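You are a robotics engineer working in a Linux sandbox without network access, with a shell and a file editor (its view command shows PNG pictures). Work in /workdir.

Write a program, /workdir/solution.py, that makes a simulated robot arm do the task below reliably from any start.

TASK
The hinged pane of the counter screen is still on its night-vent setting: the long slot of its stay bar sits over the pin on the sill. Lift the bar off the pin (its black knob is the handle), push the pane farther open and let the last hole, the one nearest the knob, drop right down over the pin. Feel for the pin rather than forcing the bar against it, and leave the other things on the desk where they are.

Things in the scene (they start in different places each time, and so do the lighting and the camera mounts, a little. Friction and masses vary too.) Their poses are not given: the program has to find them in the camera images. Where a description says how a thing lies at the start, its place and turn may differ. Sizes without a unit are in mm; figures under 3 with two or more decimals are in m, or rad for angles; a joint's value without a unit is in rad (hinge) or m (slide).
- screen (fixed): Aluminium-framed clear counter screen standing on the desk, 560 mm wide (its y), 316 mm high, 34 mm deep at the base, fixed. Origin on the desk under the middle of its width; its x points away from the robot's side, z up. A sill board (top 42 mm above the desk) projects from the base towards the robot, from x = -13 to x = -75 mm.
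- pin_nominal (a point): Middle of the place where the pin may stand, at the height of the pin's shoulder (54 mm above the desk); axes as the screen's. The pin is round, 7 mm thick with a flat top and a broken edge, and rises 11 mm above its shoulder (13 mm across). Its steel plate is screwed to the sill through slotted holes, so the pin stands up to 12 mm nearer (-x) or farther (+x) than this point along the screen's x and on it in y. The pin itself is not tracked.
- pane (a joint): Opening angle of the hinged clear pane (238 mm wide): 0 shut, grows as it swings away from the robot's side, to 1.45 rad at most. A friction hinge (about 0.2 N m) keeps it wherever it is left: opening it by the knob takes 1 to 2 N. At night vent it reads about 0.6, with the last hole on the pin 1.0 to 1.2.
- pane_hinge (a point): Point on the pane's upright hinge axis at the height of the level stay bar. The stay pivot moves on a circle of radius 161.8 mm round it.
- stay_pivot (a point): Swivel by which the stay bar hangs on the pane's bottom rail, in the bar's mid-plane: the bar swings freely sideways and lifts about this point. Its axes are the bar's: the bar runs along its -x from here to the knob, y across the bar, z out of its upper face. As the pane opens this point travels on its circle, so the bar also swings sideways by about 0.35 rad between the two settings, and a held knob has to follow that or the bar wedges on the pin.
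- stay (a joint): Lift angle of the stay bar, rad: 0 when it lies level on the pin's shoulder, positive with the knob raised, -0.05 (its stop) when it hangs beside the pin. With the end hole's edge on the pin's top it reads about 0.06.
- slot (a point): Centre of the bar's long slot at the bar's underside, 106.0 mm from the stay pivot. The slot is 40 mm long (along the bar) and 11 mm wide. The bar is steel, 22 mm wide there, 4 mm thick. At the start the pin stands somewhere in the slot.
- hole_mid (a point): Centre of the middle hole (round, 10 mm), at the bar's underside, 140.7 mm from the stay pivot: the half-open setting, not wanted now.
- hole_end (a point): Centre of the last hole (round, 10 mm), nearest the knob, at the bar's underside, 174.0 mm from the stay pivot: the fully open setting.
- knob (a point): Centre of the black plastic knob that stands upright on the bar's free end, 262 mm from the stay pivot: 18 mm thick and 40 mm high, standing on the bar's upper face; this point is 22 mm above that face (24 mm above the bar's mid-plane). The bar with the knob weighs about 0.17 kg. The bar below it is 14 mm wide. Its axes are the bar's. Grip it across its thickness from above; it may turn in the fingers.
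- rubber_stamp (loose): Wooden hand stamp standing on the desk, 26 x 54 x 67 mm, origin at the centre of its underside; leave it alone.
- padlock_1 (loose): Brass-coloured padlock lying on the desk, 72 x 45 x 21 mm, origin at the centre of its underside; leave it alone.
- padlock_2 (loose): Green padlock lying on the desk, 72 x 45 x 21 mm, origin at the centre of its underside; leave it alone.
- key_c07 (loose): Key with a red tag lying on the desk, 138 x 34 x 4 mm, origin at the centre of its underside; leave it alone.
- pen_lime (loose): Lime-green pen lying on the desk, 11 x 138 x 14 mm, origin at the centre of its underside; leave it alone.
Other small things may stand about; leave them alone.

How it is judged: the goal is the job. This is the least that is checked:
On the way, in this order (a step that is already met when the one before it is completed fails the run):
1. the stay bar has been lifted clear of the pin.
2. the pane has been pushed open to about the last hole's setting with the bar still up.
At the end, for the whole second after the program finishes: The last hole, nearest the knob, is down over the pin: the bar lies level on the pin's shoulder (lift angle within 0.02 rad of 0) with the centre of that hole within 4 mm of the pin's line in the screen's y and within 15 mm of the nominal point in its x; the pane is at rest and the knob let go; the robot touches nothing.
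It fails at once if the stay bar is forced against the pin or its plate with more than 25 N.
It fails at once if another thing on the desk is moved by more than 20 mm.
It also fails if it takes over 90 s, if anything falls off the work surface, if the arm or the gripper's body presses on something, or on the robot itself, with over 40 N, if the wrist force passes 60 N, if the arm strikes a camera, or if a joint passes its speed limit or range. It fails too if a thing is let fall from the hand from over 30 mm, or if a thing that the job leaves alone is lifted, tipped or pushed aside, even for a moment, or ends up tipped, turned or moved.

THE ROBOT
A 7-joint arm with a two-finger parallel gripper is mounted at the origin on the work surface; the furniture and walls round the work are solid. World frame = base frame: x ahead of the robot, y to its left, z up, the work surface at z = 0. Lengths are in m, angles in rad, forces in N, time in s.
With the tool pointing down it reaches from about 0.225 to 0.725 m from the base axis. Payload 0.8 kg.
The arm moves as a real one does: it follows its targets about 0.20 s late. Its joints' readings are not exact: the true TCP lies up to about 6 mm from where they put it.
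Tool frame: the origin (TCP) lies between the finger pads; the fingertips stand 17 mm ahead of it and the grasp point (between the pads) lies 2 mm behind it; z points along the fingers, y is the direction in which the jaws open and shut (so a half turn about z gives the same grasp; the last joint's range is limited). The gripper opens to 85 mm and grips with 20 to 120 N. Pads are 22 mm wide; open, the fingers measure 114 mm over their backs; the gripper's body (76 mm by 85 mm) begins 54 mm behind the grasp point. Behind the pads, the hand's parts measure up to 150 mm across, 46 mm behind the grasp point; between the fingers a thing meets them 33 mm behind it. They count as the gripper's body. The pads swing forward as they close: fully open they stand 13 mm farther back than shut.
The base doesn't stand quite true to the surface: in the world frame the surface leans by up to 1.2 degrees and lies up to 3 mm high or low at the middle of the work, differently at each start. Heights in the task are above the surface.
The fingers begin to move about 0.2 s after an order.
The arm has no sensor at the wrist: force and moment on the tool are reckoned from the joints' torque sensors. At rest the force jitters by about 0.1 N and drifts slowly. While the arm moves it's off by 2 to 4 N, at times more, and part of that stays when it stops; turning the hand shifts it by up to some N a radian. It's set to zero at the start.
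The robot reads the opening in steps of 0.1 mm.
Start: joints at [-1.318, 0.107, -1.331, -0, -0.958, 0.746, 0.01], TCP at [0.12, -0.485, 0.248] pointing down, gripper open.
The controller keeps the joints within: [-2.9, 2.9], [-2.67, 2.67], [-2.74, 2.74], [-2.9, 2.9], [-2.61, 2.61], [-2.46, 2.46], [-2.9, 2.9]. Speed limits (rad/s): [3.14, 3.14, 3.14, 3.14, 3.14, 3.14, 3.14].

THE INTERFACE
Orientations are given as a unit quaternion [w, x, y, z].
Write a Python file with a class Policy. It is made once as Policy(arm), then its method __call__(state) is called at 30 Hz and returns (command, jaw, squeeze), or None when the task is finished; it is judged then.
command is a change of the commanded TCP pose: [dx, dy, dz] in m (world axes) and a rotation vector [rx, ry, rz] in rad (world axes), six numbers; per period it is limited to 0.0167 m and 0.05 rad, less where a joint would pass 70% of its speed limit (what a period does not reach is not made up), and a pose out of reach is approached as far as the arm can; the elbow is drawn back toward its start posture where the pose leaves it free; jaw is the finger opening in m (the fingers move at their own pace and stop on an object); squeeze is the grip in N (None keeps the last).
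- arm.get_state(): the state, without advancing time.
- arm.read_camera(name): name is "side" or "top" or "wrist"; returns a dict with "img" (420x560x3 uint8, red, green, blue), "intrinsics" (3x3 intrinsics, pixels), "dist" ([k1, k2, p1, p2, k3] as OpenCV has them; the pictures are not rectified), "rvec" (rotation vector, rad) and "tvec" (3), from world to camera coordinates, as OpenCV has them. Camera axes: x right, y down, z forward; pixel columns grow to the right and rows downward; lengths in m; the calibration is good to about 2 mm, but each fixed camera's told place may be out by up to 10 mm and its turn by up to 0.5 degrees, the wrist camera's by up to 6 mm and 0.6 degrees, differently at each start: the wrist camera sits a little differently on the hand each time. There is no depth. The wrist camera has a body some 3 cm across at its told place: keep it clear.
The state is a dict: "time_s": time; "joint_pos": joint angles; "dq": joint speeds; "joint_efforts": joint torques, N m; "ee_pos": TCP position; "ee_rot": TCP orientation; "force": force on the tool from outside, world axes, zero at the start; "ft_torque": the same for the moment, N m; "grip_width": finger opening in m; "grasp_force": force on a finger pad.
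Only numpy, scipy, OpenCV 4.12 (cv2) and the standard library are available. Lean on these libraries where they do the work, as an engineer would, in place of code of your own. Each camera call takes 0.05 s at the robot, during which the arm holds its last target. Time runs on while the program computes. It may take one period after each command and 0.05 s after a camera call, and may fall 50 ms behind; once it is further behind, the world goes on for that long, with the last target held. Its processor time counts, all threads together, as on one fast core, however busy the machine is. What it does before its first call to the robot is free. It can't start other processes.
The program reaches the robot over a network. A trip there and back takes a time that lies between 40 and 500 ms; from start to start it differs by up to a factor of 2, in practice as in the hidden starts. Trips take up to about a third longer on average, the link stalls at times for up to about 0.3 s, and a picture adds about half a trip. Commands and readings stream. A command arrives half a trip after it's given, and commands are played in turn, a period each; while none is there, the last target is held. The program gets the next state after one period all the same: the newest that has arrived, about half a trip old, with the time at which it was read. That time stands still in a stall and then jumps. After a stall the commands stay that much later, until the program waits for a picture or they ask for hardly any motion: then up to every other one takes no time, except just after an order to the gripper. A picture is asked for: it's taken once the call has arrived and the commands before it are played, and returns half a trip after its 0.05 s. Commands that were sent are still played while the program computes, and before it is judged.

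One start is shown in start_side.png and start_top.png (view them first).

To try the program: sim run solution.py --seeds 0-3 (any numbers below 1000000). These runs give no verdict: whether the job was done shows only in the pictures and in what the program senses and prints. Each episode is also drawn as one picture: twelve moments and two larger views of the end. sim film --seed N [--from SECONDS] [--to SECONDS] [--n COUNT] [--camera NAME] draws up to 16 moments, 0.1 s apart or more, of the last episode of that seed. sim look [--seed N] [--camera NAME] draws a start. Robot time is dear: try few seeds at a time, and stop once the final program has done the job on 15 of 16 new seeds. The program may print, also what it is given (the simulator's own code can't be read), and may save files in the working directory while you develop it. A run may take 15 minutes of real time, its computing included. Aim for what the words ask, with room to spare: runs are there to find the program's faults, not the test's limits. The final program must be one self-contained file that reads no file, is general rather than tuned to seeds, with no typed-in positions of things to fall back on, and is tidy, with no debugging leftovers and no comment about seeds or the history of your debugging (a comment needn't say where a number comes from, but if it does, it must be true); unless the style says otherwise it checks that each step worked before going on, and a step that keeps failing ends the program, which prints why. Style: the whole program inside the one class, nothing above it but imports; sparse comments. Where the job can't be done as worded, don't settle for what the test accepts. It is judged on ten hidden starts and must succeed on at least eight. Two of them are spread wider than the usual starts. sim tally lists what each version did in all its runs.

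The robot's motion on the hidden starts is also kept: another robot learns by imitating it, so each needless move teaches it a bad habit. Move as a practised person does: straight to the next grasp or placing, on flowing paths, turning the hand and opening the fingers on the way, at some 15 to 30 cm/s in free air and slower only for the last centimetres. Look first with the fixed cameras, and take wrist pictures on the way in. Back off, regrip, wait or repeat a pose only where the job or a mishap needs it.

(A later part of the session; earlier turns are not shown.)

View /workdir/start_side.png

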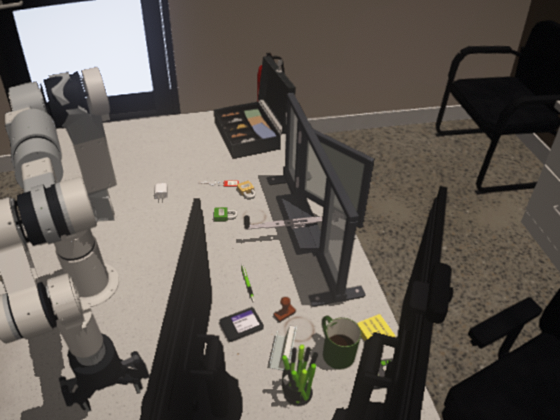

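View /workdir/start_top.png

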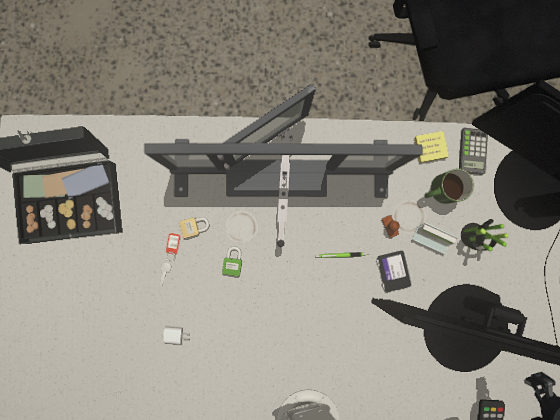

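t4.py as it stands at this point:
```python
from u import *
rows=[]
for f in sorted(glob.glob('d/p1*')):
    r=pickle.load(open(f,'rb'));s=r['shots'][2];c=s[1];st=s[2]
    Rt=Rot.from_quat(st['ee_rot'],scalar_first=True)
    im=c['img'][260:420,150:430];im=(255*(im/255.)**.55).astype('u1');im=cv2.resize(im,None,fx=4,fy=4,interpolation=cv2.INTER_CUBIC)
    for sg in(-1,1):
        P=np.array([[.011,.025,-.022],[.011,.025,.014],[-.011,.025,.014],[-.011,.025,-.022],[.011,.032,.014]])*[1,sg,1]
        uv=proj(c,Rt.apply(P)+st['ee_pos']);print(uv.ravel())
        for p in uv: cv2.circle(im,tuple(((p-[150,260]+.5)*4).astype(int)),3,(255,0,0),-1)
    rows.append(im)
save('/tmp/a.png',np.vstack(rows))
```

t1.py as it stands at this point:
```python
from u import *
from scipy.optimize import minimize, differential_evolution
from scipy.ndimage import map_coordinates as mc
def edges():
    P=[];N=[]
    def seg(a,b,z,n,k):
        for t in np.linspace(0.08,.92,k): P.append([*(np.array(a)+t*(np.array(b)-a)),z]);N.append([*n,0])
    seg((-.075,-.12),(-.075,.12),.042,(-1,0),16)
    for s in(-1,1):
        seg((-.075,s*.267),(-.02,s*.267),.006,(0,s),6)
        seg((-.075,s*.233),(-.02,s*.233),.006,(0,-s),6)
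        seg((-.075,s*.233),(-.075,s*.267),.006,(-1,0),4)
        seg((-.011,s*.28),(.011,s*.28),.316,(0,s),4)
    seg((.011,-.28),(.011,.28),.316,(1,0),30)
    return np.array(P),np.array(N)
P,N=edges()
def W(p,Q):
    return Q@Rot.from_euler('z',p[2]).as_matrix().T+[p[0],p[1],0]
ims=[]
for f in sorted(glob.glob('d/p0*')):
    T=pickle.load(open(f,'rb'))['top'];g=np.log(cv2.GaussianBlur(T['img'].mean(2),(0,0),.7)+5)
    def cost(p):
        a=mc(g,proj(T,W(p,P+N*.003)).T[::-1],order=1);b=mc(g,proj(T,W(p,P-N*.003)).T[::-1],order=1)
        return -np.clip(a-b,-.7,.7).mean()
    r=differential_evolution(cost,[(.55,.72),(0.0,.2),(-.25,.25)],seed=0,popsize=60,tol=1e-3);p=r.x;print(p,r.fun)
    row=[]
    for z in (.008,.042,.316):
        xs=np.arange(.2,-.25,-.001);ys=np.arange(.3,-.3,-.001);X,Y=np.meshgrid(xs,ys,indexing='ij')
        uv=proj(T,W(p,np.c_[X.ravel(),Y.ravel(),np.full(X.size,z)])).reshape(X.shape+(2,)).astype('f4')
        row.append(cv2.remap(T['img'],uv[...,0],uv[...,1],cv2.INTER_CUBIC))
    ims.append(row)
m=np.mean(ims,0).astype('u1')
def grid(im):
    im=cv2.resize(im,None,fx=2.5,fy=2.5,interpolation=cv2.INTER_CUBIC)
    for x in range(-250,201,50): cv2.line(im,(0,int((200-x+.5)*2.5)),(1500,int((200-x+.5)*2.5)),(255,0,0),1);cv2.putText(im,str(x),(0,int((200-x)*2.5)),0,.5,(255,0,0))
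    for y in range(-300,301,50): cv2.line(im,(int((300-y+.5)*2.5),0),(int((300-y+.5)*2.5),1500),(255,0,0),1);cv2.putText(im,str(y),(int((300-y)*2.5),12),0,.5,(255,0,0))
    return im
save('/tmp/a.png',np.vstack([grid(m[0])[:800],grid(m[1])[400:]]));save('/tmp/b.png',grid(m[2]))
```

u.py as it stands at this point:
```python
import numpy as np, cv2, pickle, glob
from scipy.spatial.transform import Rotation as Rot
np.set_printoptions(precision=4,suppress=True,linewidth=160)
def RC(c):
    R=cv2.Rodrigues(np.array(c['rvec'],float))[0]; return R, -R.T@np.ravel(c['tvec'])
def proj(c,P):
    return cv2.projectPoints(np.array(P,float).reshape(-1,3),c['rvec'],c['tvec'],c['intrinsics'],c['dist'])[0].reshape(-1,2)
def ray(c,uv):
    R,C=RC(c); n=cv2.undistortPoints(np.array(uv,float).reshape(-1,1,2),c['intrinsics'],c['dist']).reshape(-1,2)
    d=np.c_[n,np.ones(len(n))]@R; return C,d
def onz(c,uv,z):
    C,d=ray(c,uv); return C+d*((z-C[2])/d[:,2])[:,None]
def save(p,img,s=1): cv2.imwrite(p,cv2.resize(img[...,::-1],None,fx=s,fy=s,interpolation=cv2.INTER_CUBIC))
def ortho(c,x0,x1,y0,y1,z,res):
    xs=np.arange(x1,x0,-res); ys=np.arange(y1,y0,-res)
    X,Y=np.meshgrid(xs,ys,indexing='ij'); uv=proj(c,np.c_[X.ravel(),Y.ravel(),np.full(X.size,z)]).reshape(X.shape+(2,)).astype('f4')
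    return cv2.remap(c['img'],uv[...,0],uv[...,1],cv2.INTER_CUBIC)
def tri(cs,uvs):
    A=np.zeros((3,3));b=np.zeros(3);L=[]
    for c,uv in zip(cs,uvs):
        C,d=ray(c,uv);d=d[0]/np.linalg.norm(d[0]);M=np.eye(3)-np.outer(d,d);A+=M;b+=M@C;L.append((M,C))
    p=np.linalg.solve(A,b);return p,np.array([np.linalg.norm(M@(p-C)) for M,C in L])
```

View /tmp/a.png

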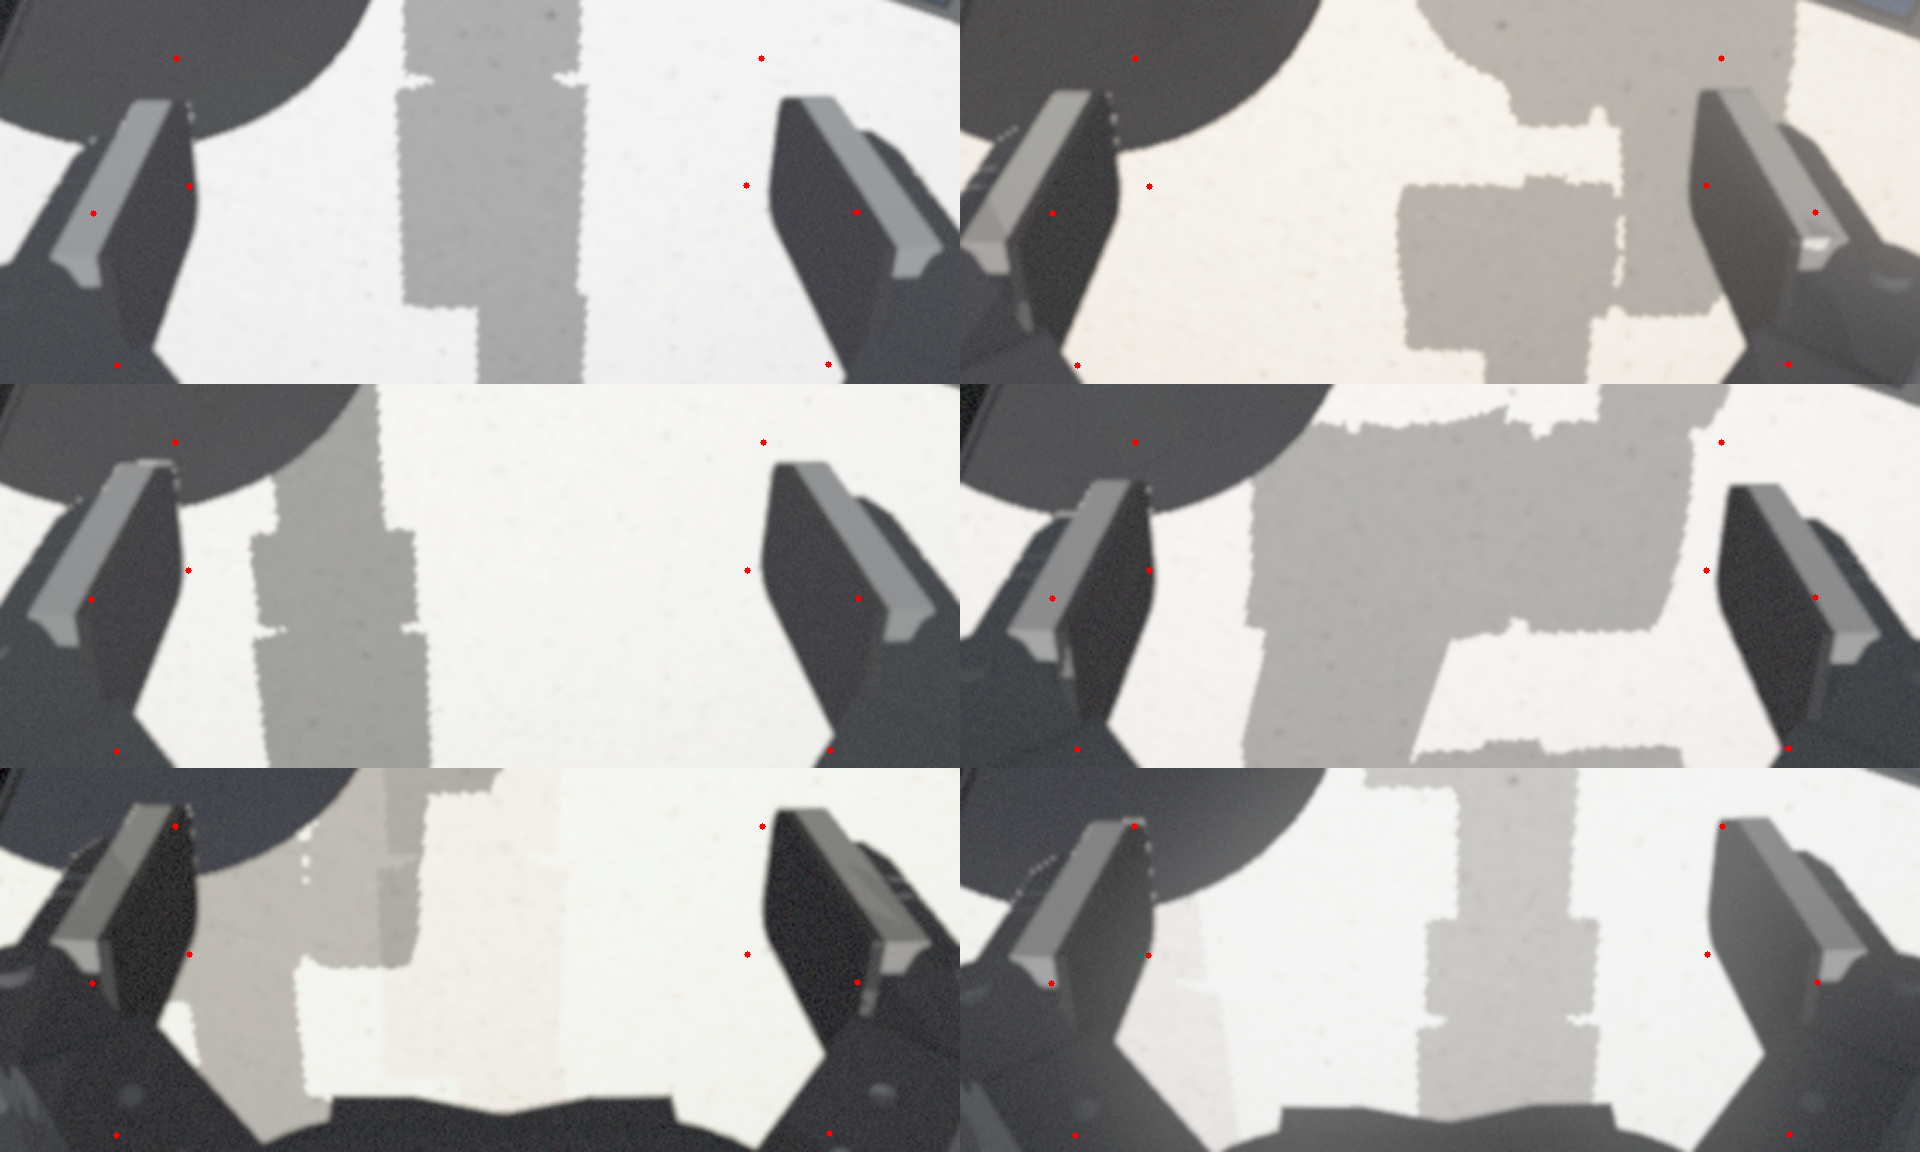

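```bash
cd /workdir; cat > vis.py <<'E'

    @staticmethod
    def project(cam, points):
        q = (points - cam["C"]) @ (cam["K"] @ cam["R"]).T
        return q[..., :2] / q[..., 2:]

    @staticmethod
    def line(a, b, count):
        p = np.linspace(a, b, count + 1) * 1e-3
        return np.stack([p[:-1], p[1:]], axis=1)

    @staticmethod
    def arc(centre, radius, start, stop, count):
        a = np.radians(np.linspace(start, stop, count + 1))
        p = (centre + radius * np.c_[np.cos(a), np.sin(a), 0 * a]) * 1e-3
        return np.stack([p[:-1], p[1:]], axis=1)

    @staticmethod
    def sample(image, uv):
        uv = uv.astype(np.float32)
        return cv2.remap(image, uv[..., 0], uv[..., 1], cv2.INTER_LINEAR, borderMode=cv2.BORDER_REPLICATE)

    @staticmethod
    def normals(ends):
        t = ends[:, 1] - ends[:, 0]
        return ends.mean(1), np.c_[t[:, 1], -t[:, 0]] / np.linalg.norm(t, axis=1)[:, None]

    def fit_edges(self, cam, model, guesses, sigma, search):
        """Fit model(x), picture segments with the brighter side on their left, to the picture's edges."""
        soft = cv2.GaussianBlur(cam["log"], (0, 0), 1.0)
        shifts = np.mgrid[-search:search + 1:1.5, -search:search + 1:1.5].reshape(2, -1).T
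        best = -np.inf
        for guess in guesses:
            mid, n = self.normals(model(guess))
            outer, inner = (self.sample(soft, (mid + k * n)[:, None] + shifts) for k in (2, -2))
            score = np.clip(outer - inner, -0.4, 0.4).mean(0)
            if score.max() > best:
                best, prior, target = score.max(), guess, mid + shifts[score.argmax()]
        x = least_squares(lambda x: np.r_[(model(x).mean(1) - target).ravel() / 3, (x - prior) / sigma],
                          prior, x_scale=sigma, max_nfev=4).x
        grey = cv2.GaussianBlur(np.exp(cam["log"]), (0, 0), 0.5)
        for reach in (4.0, 2.5, 1.5):
            mid, n = self.normals(model(x))
            offsets = np.arange(-reach, reach + 0.01, 0.125)
            across = mid[:, None] + offsets[:, None] * n[:, None]
            outer, inner = (self.sample(grey, across + k * n[:, None]) for k in (1, -1))
            at = (outer - inner).argmax(1)
            strength = np.log(outer / inner)[np.arange(len(at)), at]
            weight = np.clip(strength / 0.25, 0, 1) * (np.abs(offsets[at]) < reach)
            target = mid + offsets[at, None] * n

            def misfit(x):
                return ((model(x).mean(1) - target) * n).sum(1)

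            def residual(x):
                e = misfit(x) / (reach / 4)
                return np.r_[weight * e / (1 + e * e) ** 0.25, (x - prior) / sigma]

            x = least_squares(residual, x, x_scale=sigma, max_nfev=6).x
        self.dbg = (model(x), target, weight, misfit(x))
        return x, np.mean((weight > 0.4) & (np.abs(misfit(x)) < 1))

    def pads_outline(self, opening):
        y, tip = opening * 500, 14.0
        pad = np.concatenate([
            self.line((11, y + 2, tip - 30), (11, y + 2, tip - 3), 8),
            self.line((11, y + 2, tip), (11, y + 0.5, tip), 3),
            self.line((9, y, tip), (-8, y, tip), 8),
            self.line((-11, y, tip - 5), (-11, y, tip - 27), 10)])
        return np.concatenate([pad[:, ::-1], pad * [1, -1, 1]])

    def fit_mount(self, cam, state):
        """Correct the wrist camera's told place on the hand from where it sees the finger pads."""
        hand = Rotation.from_quat(state["ee_rot"], scalar_first=True)
        pads = self.pads_outline(state["grip_width"]) @ hand.as_matrix().T + state["ee_pos"]
        x, quality = self.fit_edges(cam, lambda x: self.project(self.remounted(cam, x), pads),
                                    [np.array([0, 0, z, 0, 0, 0]) for z in (-0.003, 0, 0.003)],
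                                    np.repeat([0.004, 0.005], 3), 27)
        return x, quality

    @staticmethod
    def remounted(cam, x):
        return dict(cam, C=cam["C"] + x[:3] @ cam["R"], R=cv2.Rodrigues(x[3:])[0] @ cam["R"])

    def placed(self, points, x, lift=0.0):
        c, s = np.cos(x[3]), np.sin(x[3])
        return points @ cv2.Rodrigues(np.array([0, lift, 0.0]))[0].T @ np.array([[c, s, 0], [-s, c, 0], [0, 0, 1]]) + x[:3]

    def bar_outline(self):
        """Origin at the knob's foot, x towards the pivot."""
        return np.concatenate([
            self.arc((0, 0, 0), 9, 60, -60, 8),
            self.arc((0, 0, 36), 9, 270, 90, 14),
            self.arc((121.3, 0, 0), 5, 360, 0, 16),
            self.arc((88, 0, 0), 5, 360, 0, 8),
            self.line((125, -11, 0), (175, -11, 0), 12),
            self.line((175, 11, 0), (125, 11, 0), 12)])

    def fit_bar(self, cam, knob, yaw):
        outline = self.bar_outline()
        _, knob = self.find_knob(cam, knob, yaw, 0.085, (0.035, 0.035))
        return self.fit_edges(cam, lambda x: self.project(cam, self.placed(outline, x)),
                              [np.r_[knob, z, yaw + a] for z in (0.052, 0.058, 0.064) for a in np.arange(-0.12, 0.121, 0.02)],
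                              np.array([0.02, 0.02, 0.006, 0.05]), 9)
E
sed -i 's/^from scipy.spatial/from scipy.optimize import least_squares\nfrom scipy.spatial/' base.py
cat base.py vis.py > dev.py
cat >> u.py <<'E'
def draw(cam,dbg,box=None,s=5,gam=.6):
    ends,t,w,e=dbg
    g=np.exp(cam['log'])-8
    if box is None:
        a=ends.reshape(-1,2);box=(*np.maximum(a.min(0)-12,0).astype(int),*(a.max(0)+12).astype(int))
    x0,y0,x1,y1=box;g=np.pad(g,((0,300),(0,300)))[y0:y1,x0:x1];g=(255*np.clip(g/g.max(),0,1)**gam).astype('u1')
    im=cv2.cvtColor(cv2.resize(g,None,fx=s,fy=s,interpolation=cv2.INTER_CUBIC),cv2.COLOR_GRAY2RGB)
    f=lambda p:tuple(((p-[x0,y0]+.5)*s*16-8).astype(int))
    for (a,b),p,k in zip(ends,t,w):
        cv2.line(im,f(a),f(b),(255,0,0),1,cv2.LINE_AA,4)
        if k>.4:cv2.circle(im,f(p),28,(0,255,0),-1,cv2.LINE_AA,4)
    return im
def tile(ims,n):
    h=max(i.shape[0] for i in ims);w=max(i.shape[1] for i in ims)
    ims=[np.pad(i,((0,h-i.shape[0]),(0,w-i.shape[1]),(0,0))) for i in ims];ims+=[ims[0]*0]*(-len(ims)%n)
    return np.vstack([np.hstack(ims[i:i+n]) for i in range(0,len(ims),n)])
E
cat > t6.py <<'E'
from u import *
from dev import Policy
import time
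p=Policy.__new__(Policy);A=[];B=[]
for f in sorted(glob.glob('d/p1*')):
    r=pickle.load(open(f,'rb'));xy,yaw,kn=r['fit']
    for s in r['shots'][2:]:
        t=time.process_time()
        cam=p.prep(s[1]);m,q=p.fit_mount(cam,s[2]);print(s[0],m,q,time.process_time()-t);A.append(draw(cam,p.dbg,s=4))
        x,q=p.fit_bar(p.remounted(cam,m),kn,yaw-.06);print('   bar',x,q,kn,time.process_time()-t);B.append(draw(cam,p.dbg,s=4))
save('/tmp/a.png',tile(A,2));save('/tmp/b.png',tile(B,6))
E
python3 t6.py
```

View /tmp/a.png

View /tmp/b.png

```text
Traceback (most recent call last):
  File "/workdir/t6.py", line 9, in <module>
    cam=p.prep(s[1]);m,q=p.fit_mount(cam,s[2]);print(s[0],m,q,time.process_time()-t);A.append(draw(cam,p.dbg,s=4))
                         ~~~~~~~~~~~^^^^^^^^^^
  File "/workdir/dev.py", line 201, in fit_mount
    x, quality = self.fit_edges(cam, lambda x: self.project(self.remounted(cam, x), pads),
                 ~~~~~~~~~~~~~~^^^^^^^^^^^^^^^^^^^^^^^^^^^^^^^^^^^^^^^^^^^^^^^^^^^^^^^^^^^
  File "/workdir/dev.py", line 159, in fit_edges
    mid, n = self.normals(model(guess))
                          ~~~~~^^^^^^^
  File "/workdir/dev.py", line 201, in <lambda>
    x, quality = self.fit_edges(cam, lambda x: self.project(self.remounted(cam, x), pads),
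                                                            ~~~~~~~~~~~~~~^^^^^^^^
  File "/workdir/dev.py", line 208, in remounted
    return dict(cam, C=cam["C"] + x[:3] @ cam["R"], R=cv2.Rodrigues(x[3:])[0] @ cam["R"])
                                                      ~~~~~~~~~~~~~^^^^^^^
cv2.error: OpenCV(4.12.0) /io/opencv/modules/calib3d/src/calibration_base.cpp:151: error: (-210:Unsupported format or combination of formats) The matrices must have 32f or 64f data type in function 'Rodrigues'
```

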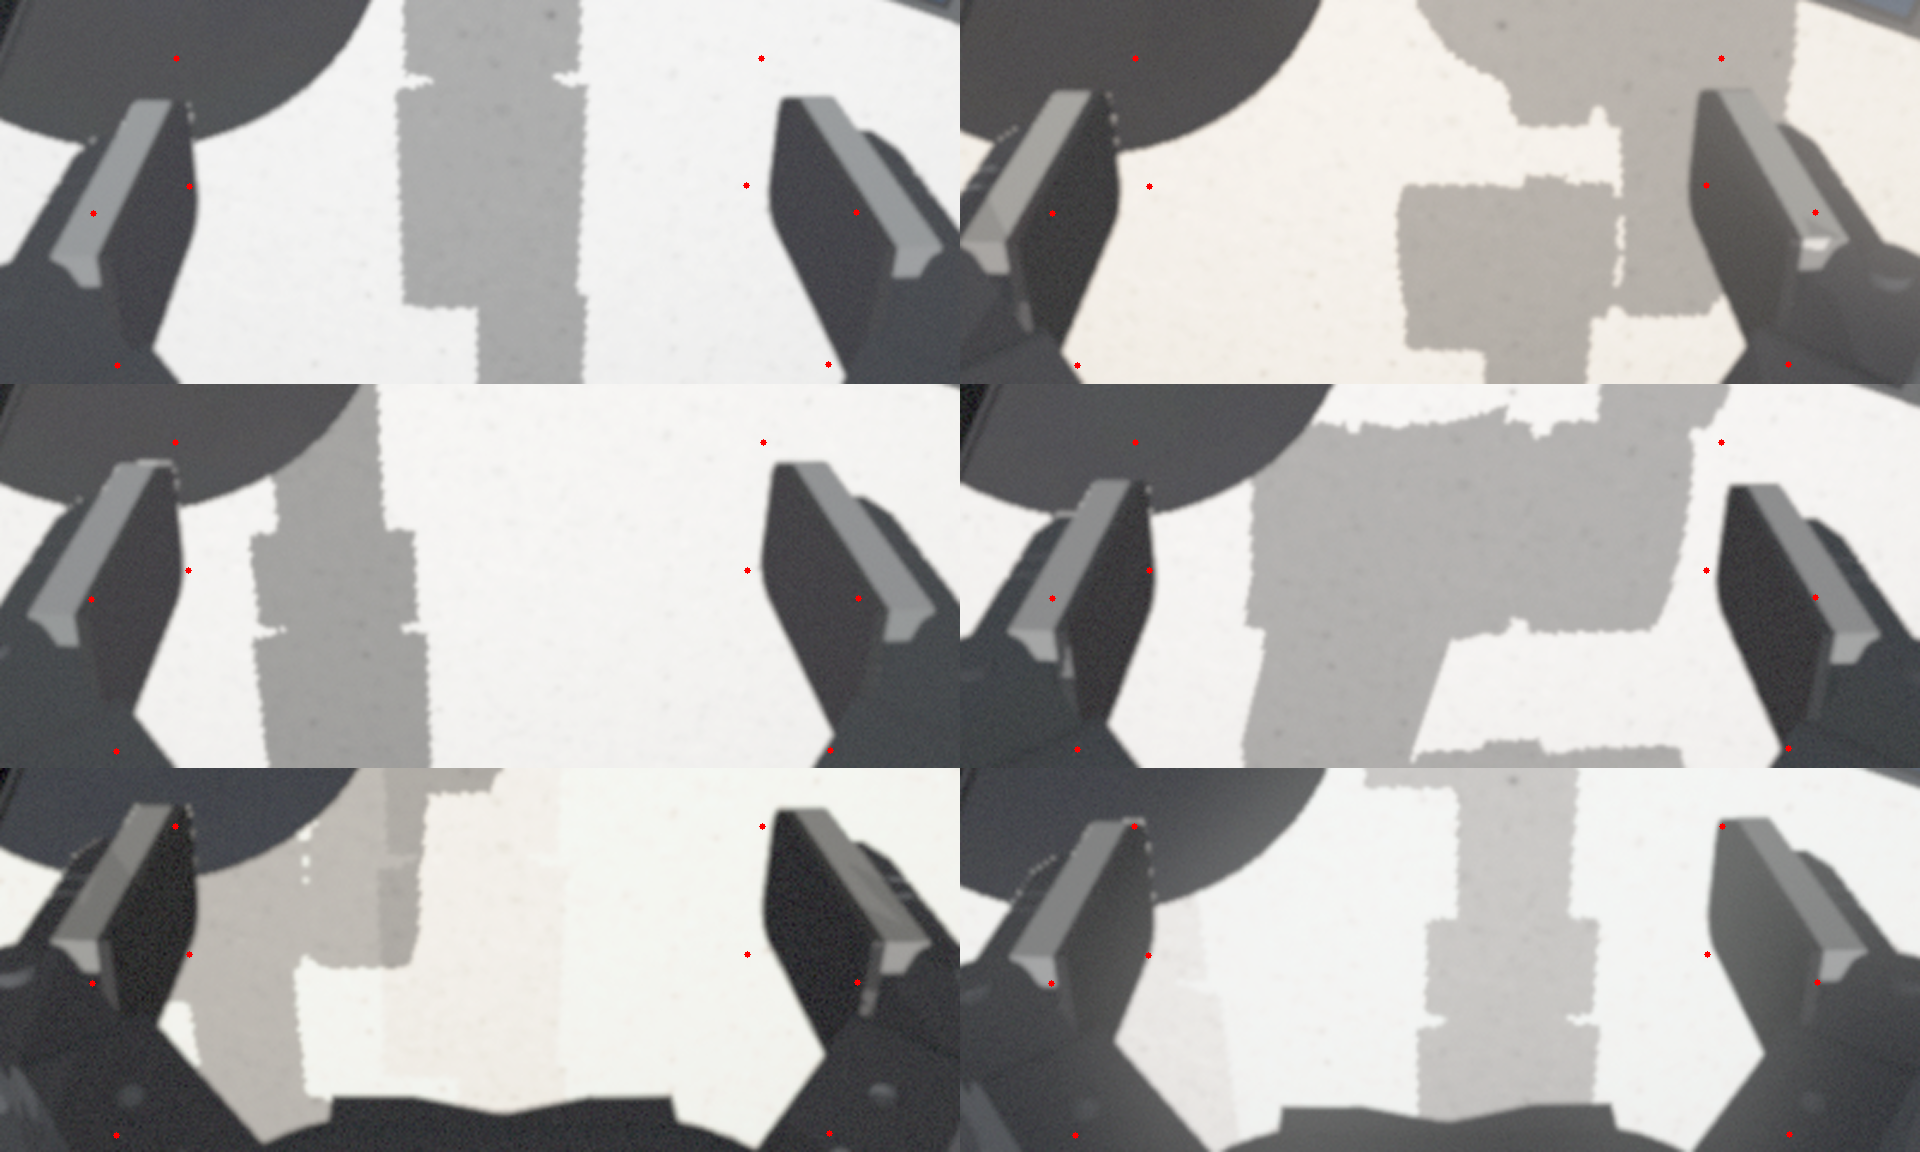

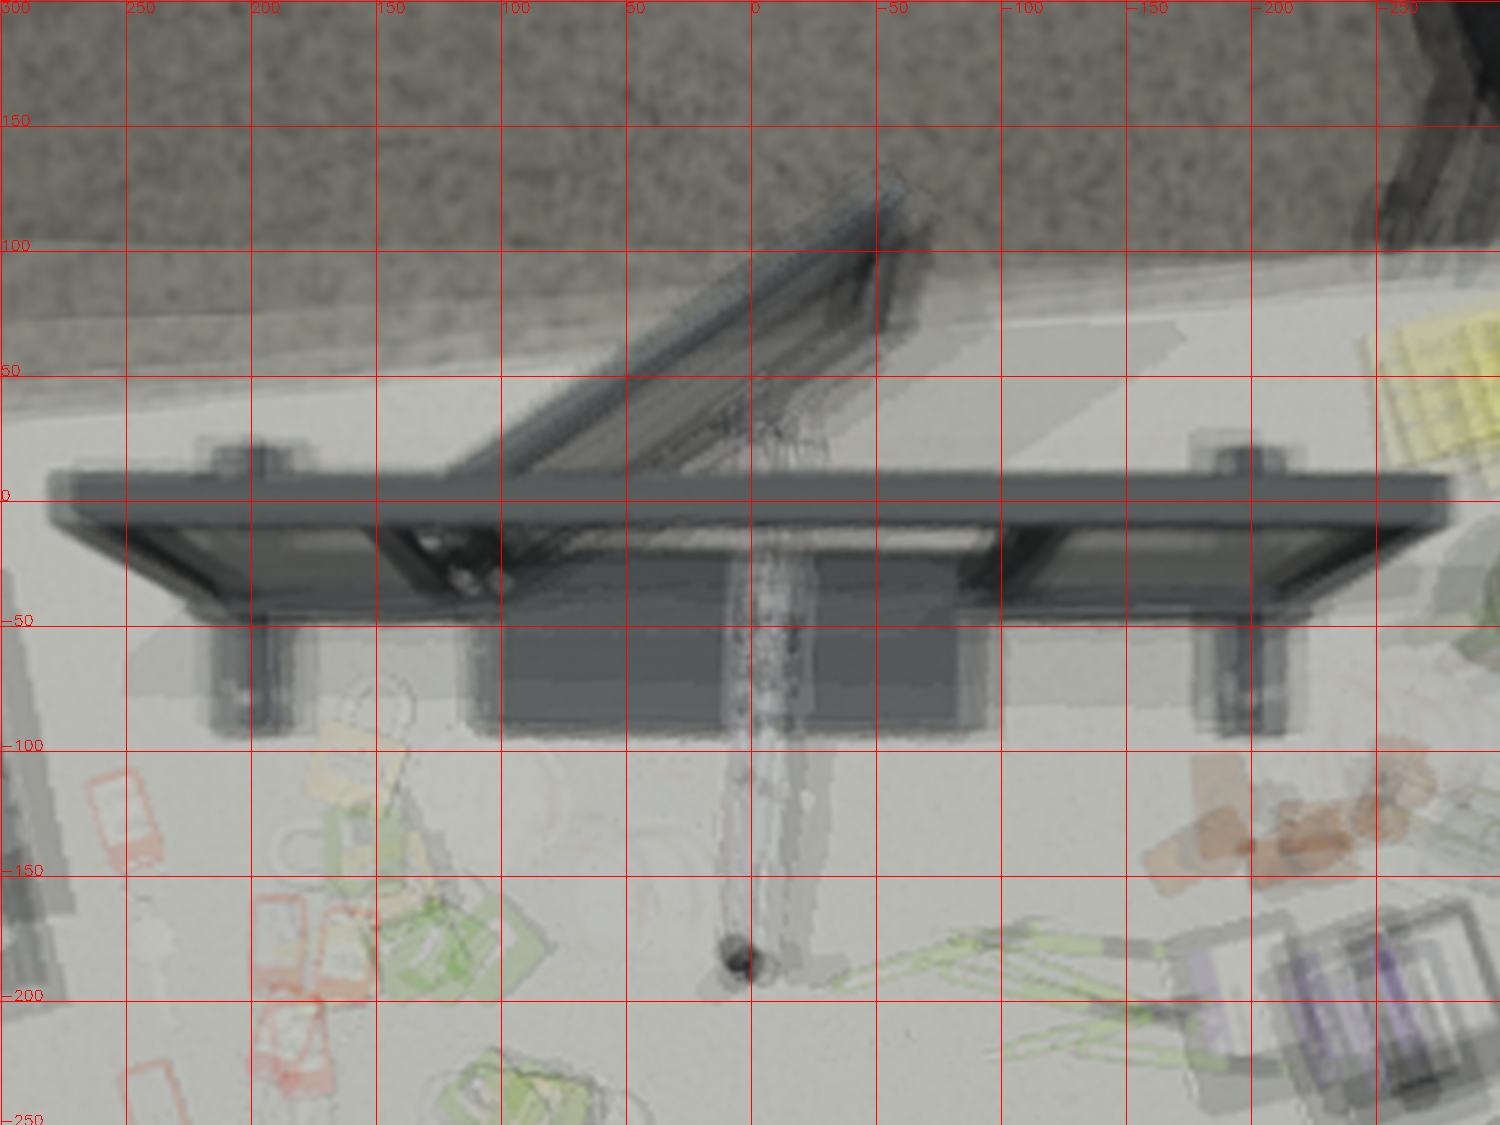

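```bash
cd /workdir; sed -i 's/np.array(\[0, 0, z, 0, 0, 0\]) for z in (-0.003, 0, 0.003)/np.array([0, 0, z, 0, 0, 0]) for z in (-0.003, 0.0, 0.003)/' vis.py; cat base.py vis.py > dev.py; python3 t6.py
```

```text
still [-0.0039 -0.005   0.002  -0.0027 -0.0109 -0.0043] 0.6551724137931034 0.027308200999999976
   bar [ 0.4513  0.1388  0.0579 -0.1632] 0.7571428571428571 [0.455  0.1372] 0.058615011999999966
near [-0.0037 -0.0052  0.0021 -0.0026 -0.0102 -0.0047] 0.6551724137931034 0.022851908999999893
   bar [ 0.4704  0.1348  0.0624 -0.159 ] 0.45714285714285713 [0.455  0.1372] 0.0462973069999999
still [ 0.004  -0.0038  0.0013 -0.0037  0.0012 -0.0065] 0.6551724137931034 0.022843649000000132
   bar [ 0.4559  0.1272  0.055  -0.168 ] 0.8 [0.4478 0.1353] 0.04592681700000001
near [ 0.0039 -0.0041  0.0015 -0.0028  0.0002 -0.0068] 0.7068965517241379 0.021781456000000032
   bar [ 0.474   0.1238  0.0597 -0.1681] 0.44285714285714284 [0.4478 0.1353] 0.045962145999999926
still [-0.0016 -0.0055 -0.0008 -0.0024 -0.0005  0.0043] 0.6551724137931034 0.021660958000000008
   bar [ 0.4383  0.1069  0.055  -0.1649] 0.6714285714285714 [0.4437 0.1051] 0.04548874599999997
near [-0.0016 -0.0056 -0.0007 -0.0027 -0.0006  0.0037] 0.6551724137931034 0.027775782000000193
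   bar [ 0.4579  0.1031  0.0593 -0.1632] 0.5285714285714286 [0.4437 0.1051] 0.052387531000000154
```

View /tmp/a.png

View /tmp/b.png

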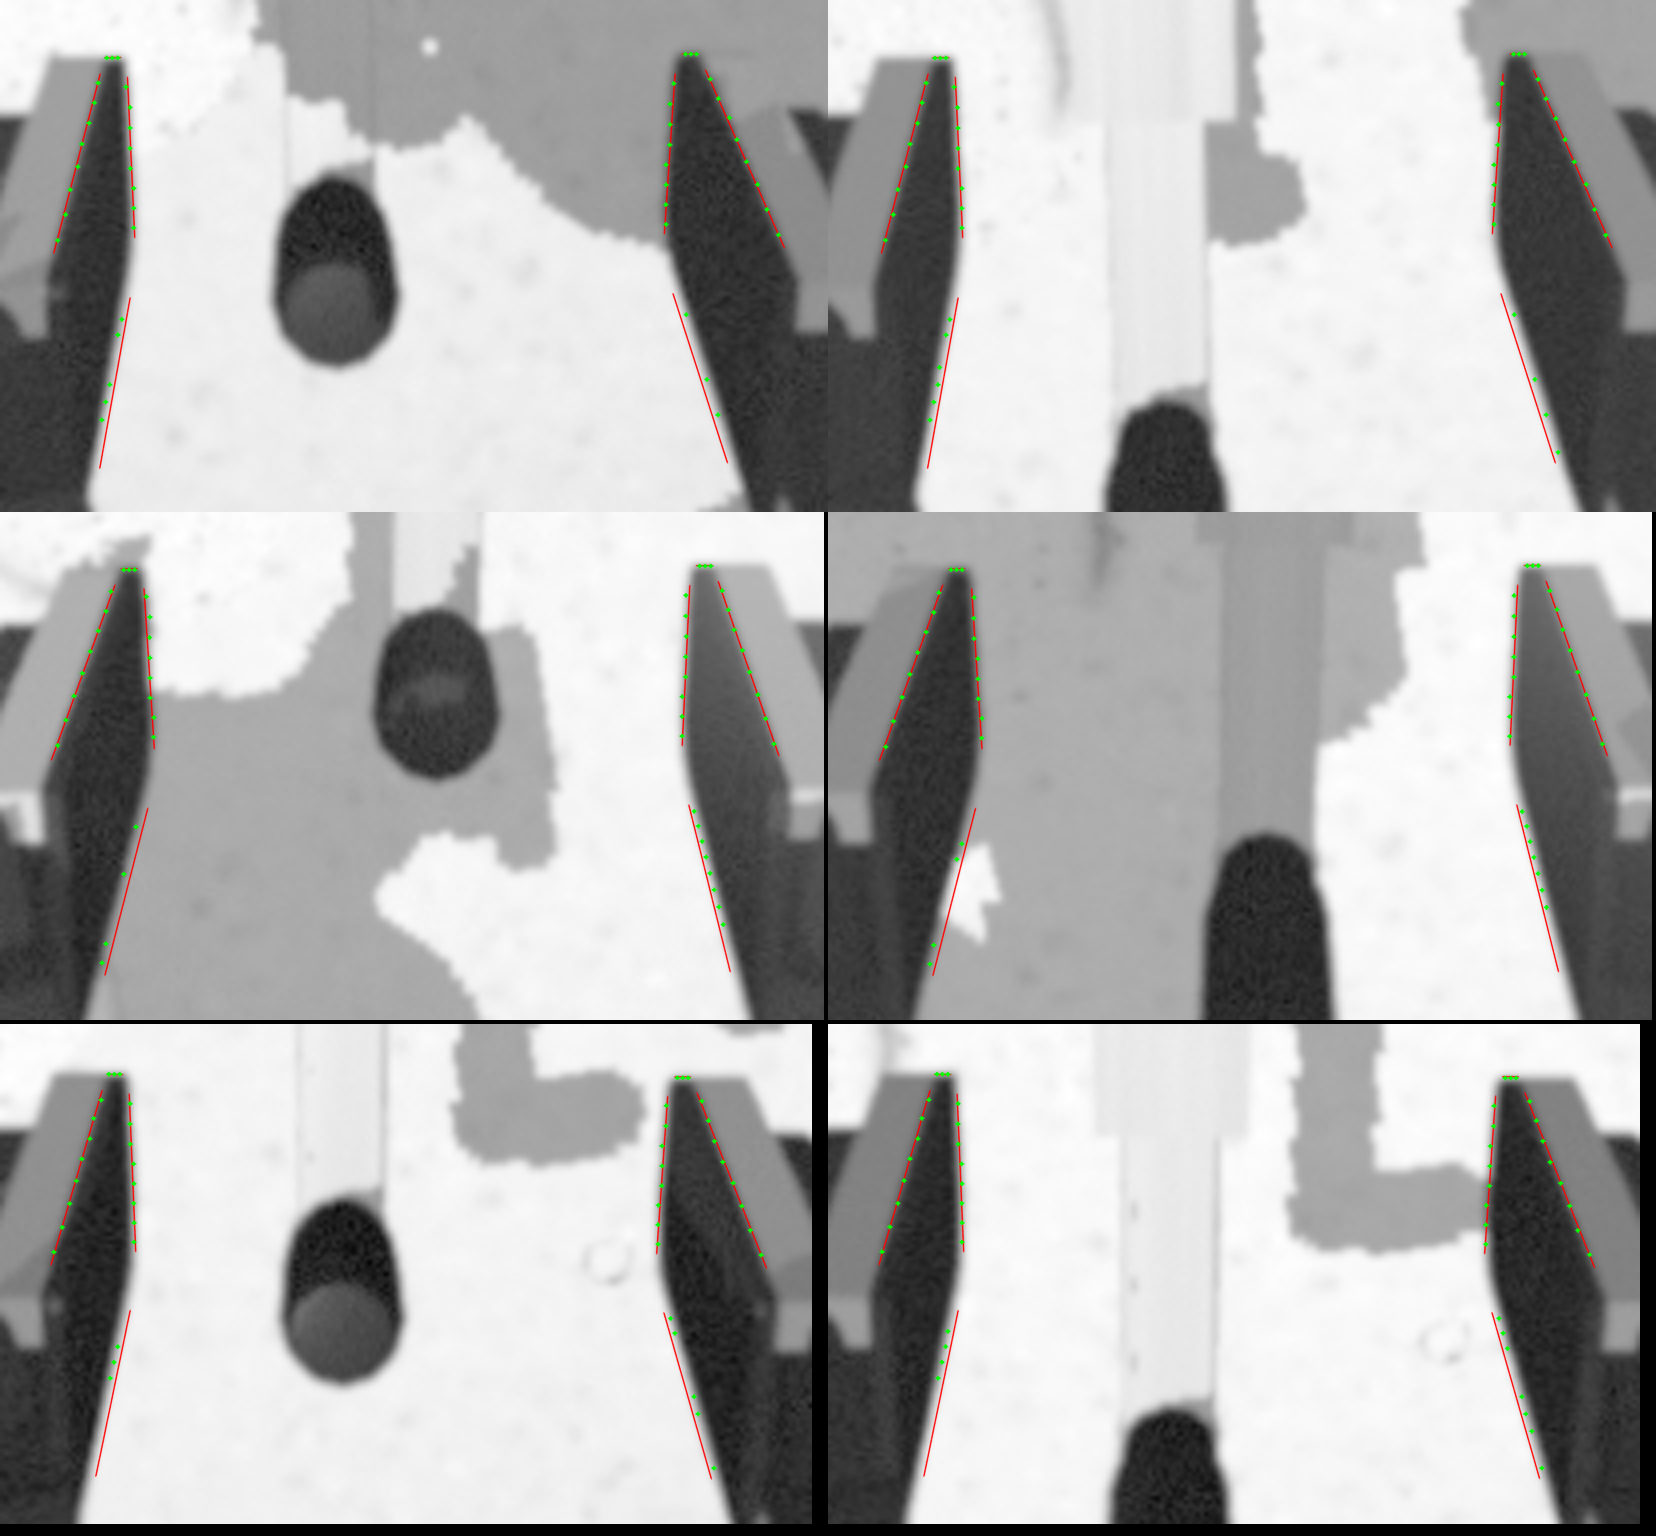

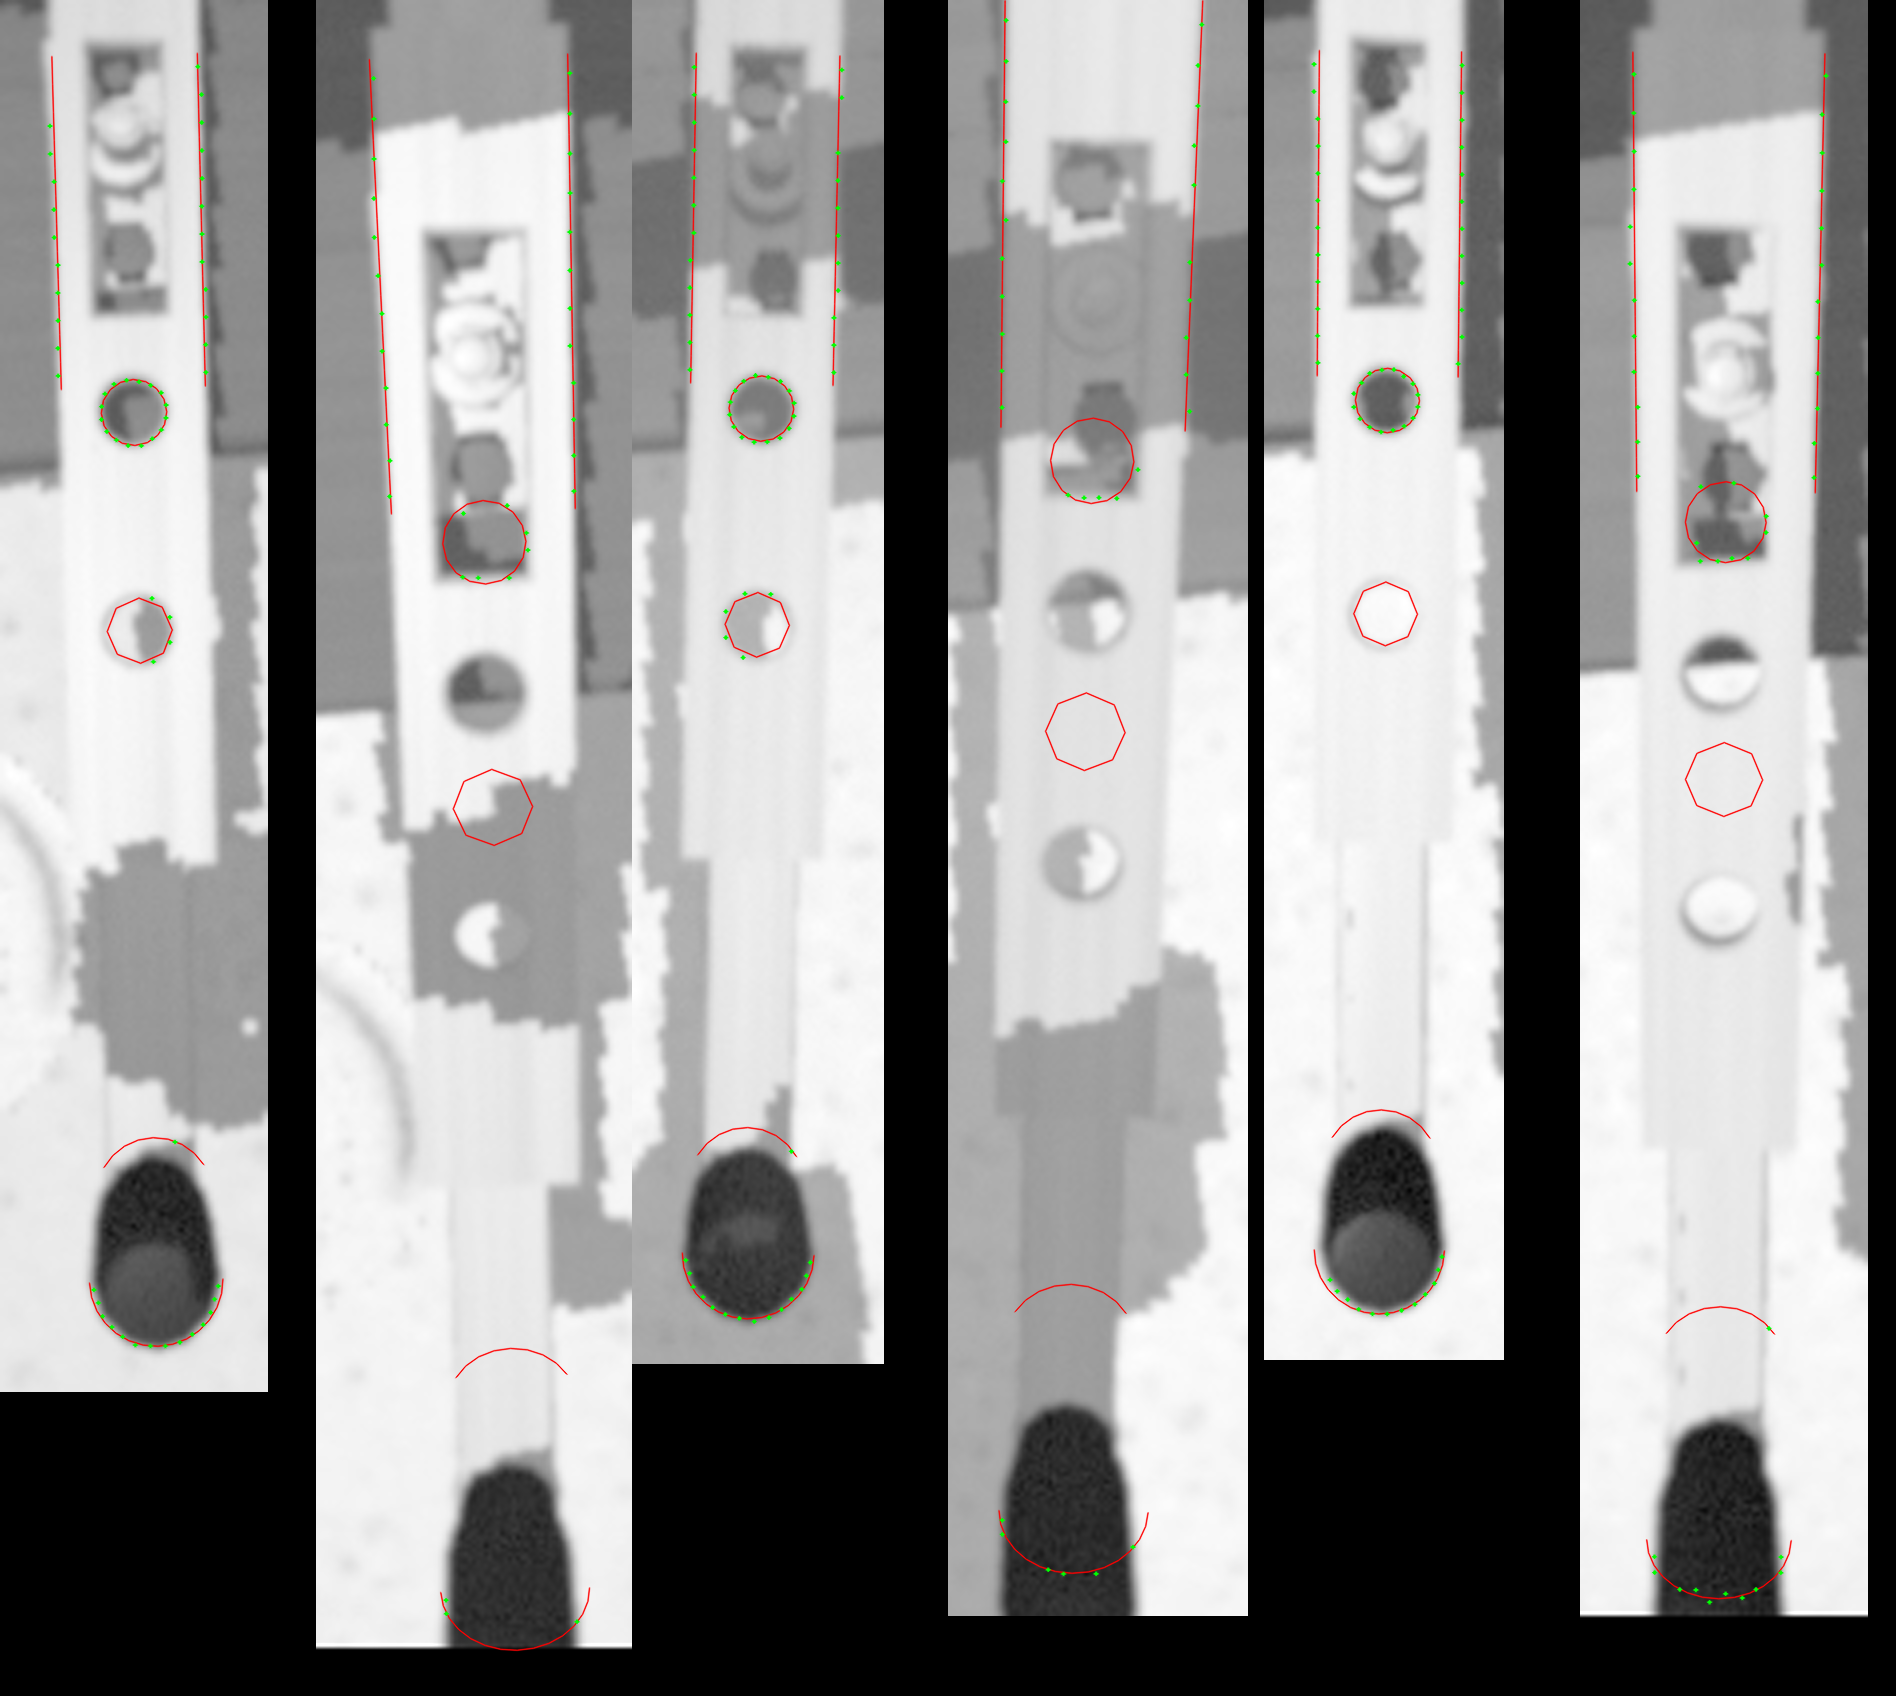

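```bash
cd /workdir; cat > t7.py <<'E'
from u import *
from dev import Policy
from scipy.optimize import least_squares
p=Policy.__new__(Policy)
R=[pickle.load(open(f,'rb')) for f in sorted(glob.glob('d/p1*'))]
def pads(a):
    def f(opening):
        y,tip=opening*500,14.
        pad=np.concatenate([p.line((11,y+a[0],tip-30),(11,y+a[1],tip-3),8),p.line((11,y+2,tip),(11,y+.5,tip),3),
          p.line((9,y+a[2],tip),(-8,y+a[2],tip),8),p.line((-11,y+a[3],tip-5),(-11,y+a[4],tip-27),10)])
        return np.concatenate([pad[:,::-1],pad*[1,-1,1]])
    return f
a=np.array([2,2,0,.6,.6])
for it in range(8):
    p.pads_outline=pads(a);E=[]
    for r in R:
        s=r['shots'][2];m,q=p.fit_mount(p.prep(s[1]),s[2]);E.append(p.dbg[3].reshape(2,-1).mean(0))
        if it==7:print(m,q)
    E=np.mean(E,0);print(a,E.round(1))
    a+=np.array([-E[:4].mean(),-E[4:8].mean(),0,E[19:24].mean(),E[24:].mean()])*.3
E
python3 t7.py
```

```text
[2.  2.  0.  0.6 0.6] [-0.   0.1 -0.2 -0.  -0.2  0.  -0.2 -0.   0.1  0.2  0.1 -0.1 -0.3 -0.2 -0.1 -0.1 -0.2 -0.   0.2  0.1  0.   0.1  0.  -0.  -0.1 -0.1  0.   0.1 -0.1]
[2.012  2.0242 0.     0.6129 0.5846] [ 0.   0.1 -0.1 -0.  -0.1  0.  -0.1 -0.   0.1  0.1  0.1 -0.1 -0.3 -0.2 -0.  -0.1 -0.2 -0.1  0.2  0.1 -0.   0.1  0.   0.  -0.1 -0.   0.1  0.1 -0.1]
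[2.0156 2.0403 0.     0.6226 0.5831] [-0.   0.1 -0.1 -0.  -0.1  0.1 -0.1 -0.   0.1  0.1  0.1 -0.1 -0.3 -0.1 -0.  -0.1 -0.2 -0.1  0.2  0.2 -0.   0.1  0.   0.  -0.  -0.1  0.1  0.1 -0. ]
[2.0236 2.047  0.     0.6379 0.5823] [-0.1  0.  -0.1  0.1 -0.   0.1 -0.1 -0.   0.1  0.1  0.1 -0.1 -0.3 -0.2 -0.  -0.1 -0.1 -0.1  0.2  0.   0.  -0.   0.  -0.  -0.1 -0.1  0.   0.1  0. ]
[2.0268 2.0508 0.     0.6384 0.5794] [-0.   0.1 -0.1  0.  -0.   0.1 -0.1 -0.1  0.1  0.1  0.1 -0.  -0.2 -0.1 -0.  -0.1 -0.1 -0.   0.2  0.   0.   0.1  0.   0.  -0.  -0.1 -0.   0.1 -0. ]
[2.0297 2.0557 0.     0.6467 0.5774] [-0.   0.1 -0.1  0.  -0.1  0.  -0.1  0.   0.1  0.1  0.1 -0.1 -0.2 -0.2 -0.  -0.1 -0.1 -0.   0.2 -0.  -0.1 -0.   0.  -0.1 -0.1 -0.   0.1  0.1 -0. ]
[2.0287 2.0646 0.     0.6388 0.587 ] [-0.   0.1 -0.1  0.  -0.1  0.1 -0.1  0.1  0.1  0.1  0.1 -0.1 -0.3 -0.  -0.  -0.1 -0.1 -0.   0.2  0.  -0.   0.1  0.  -0.  -0.1 -0.   0.1  0.1 -0. ]
[-0.0038 -0.0052  0.0016 -0.0019 -0.0102 -0.0054] 1.0
[ 0.0033 -0.0039  0.0008 -0.0036 -0.0027 -0.0023] 1.0
[-0.0016 -0.0057 -0.001  -0.0016  0.0002  0.0054] 1.0
[2.0291 2.0618 0.     0.644  0.5913] [-0.   0.1 -0.1  0.1 -0.   0.1 -0.1  0.   0.   0.1  0.1 -0.1 -0.2 -0.1 -0.  -0.1 -0.1 -0.   0.2  0.2 -0.   0.1  0.  -0.1 -0.1 -0.1  0.1  0.1 -0.1]
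```

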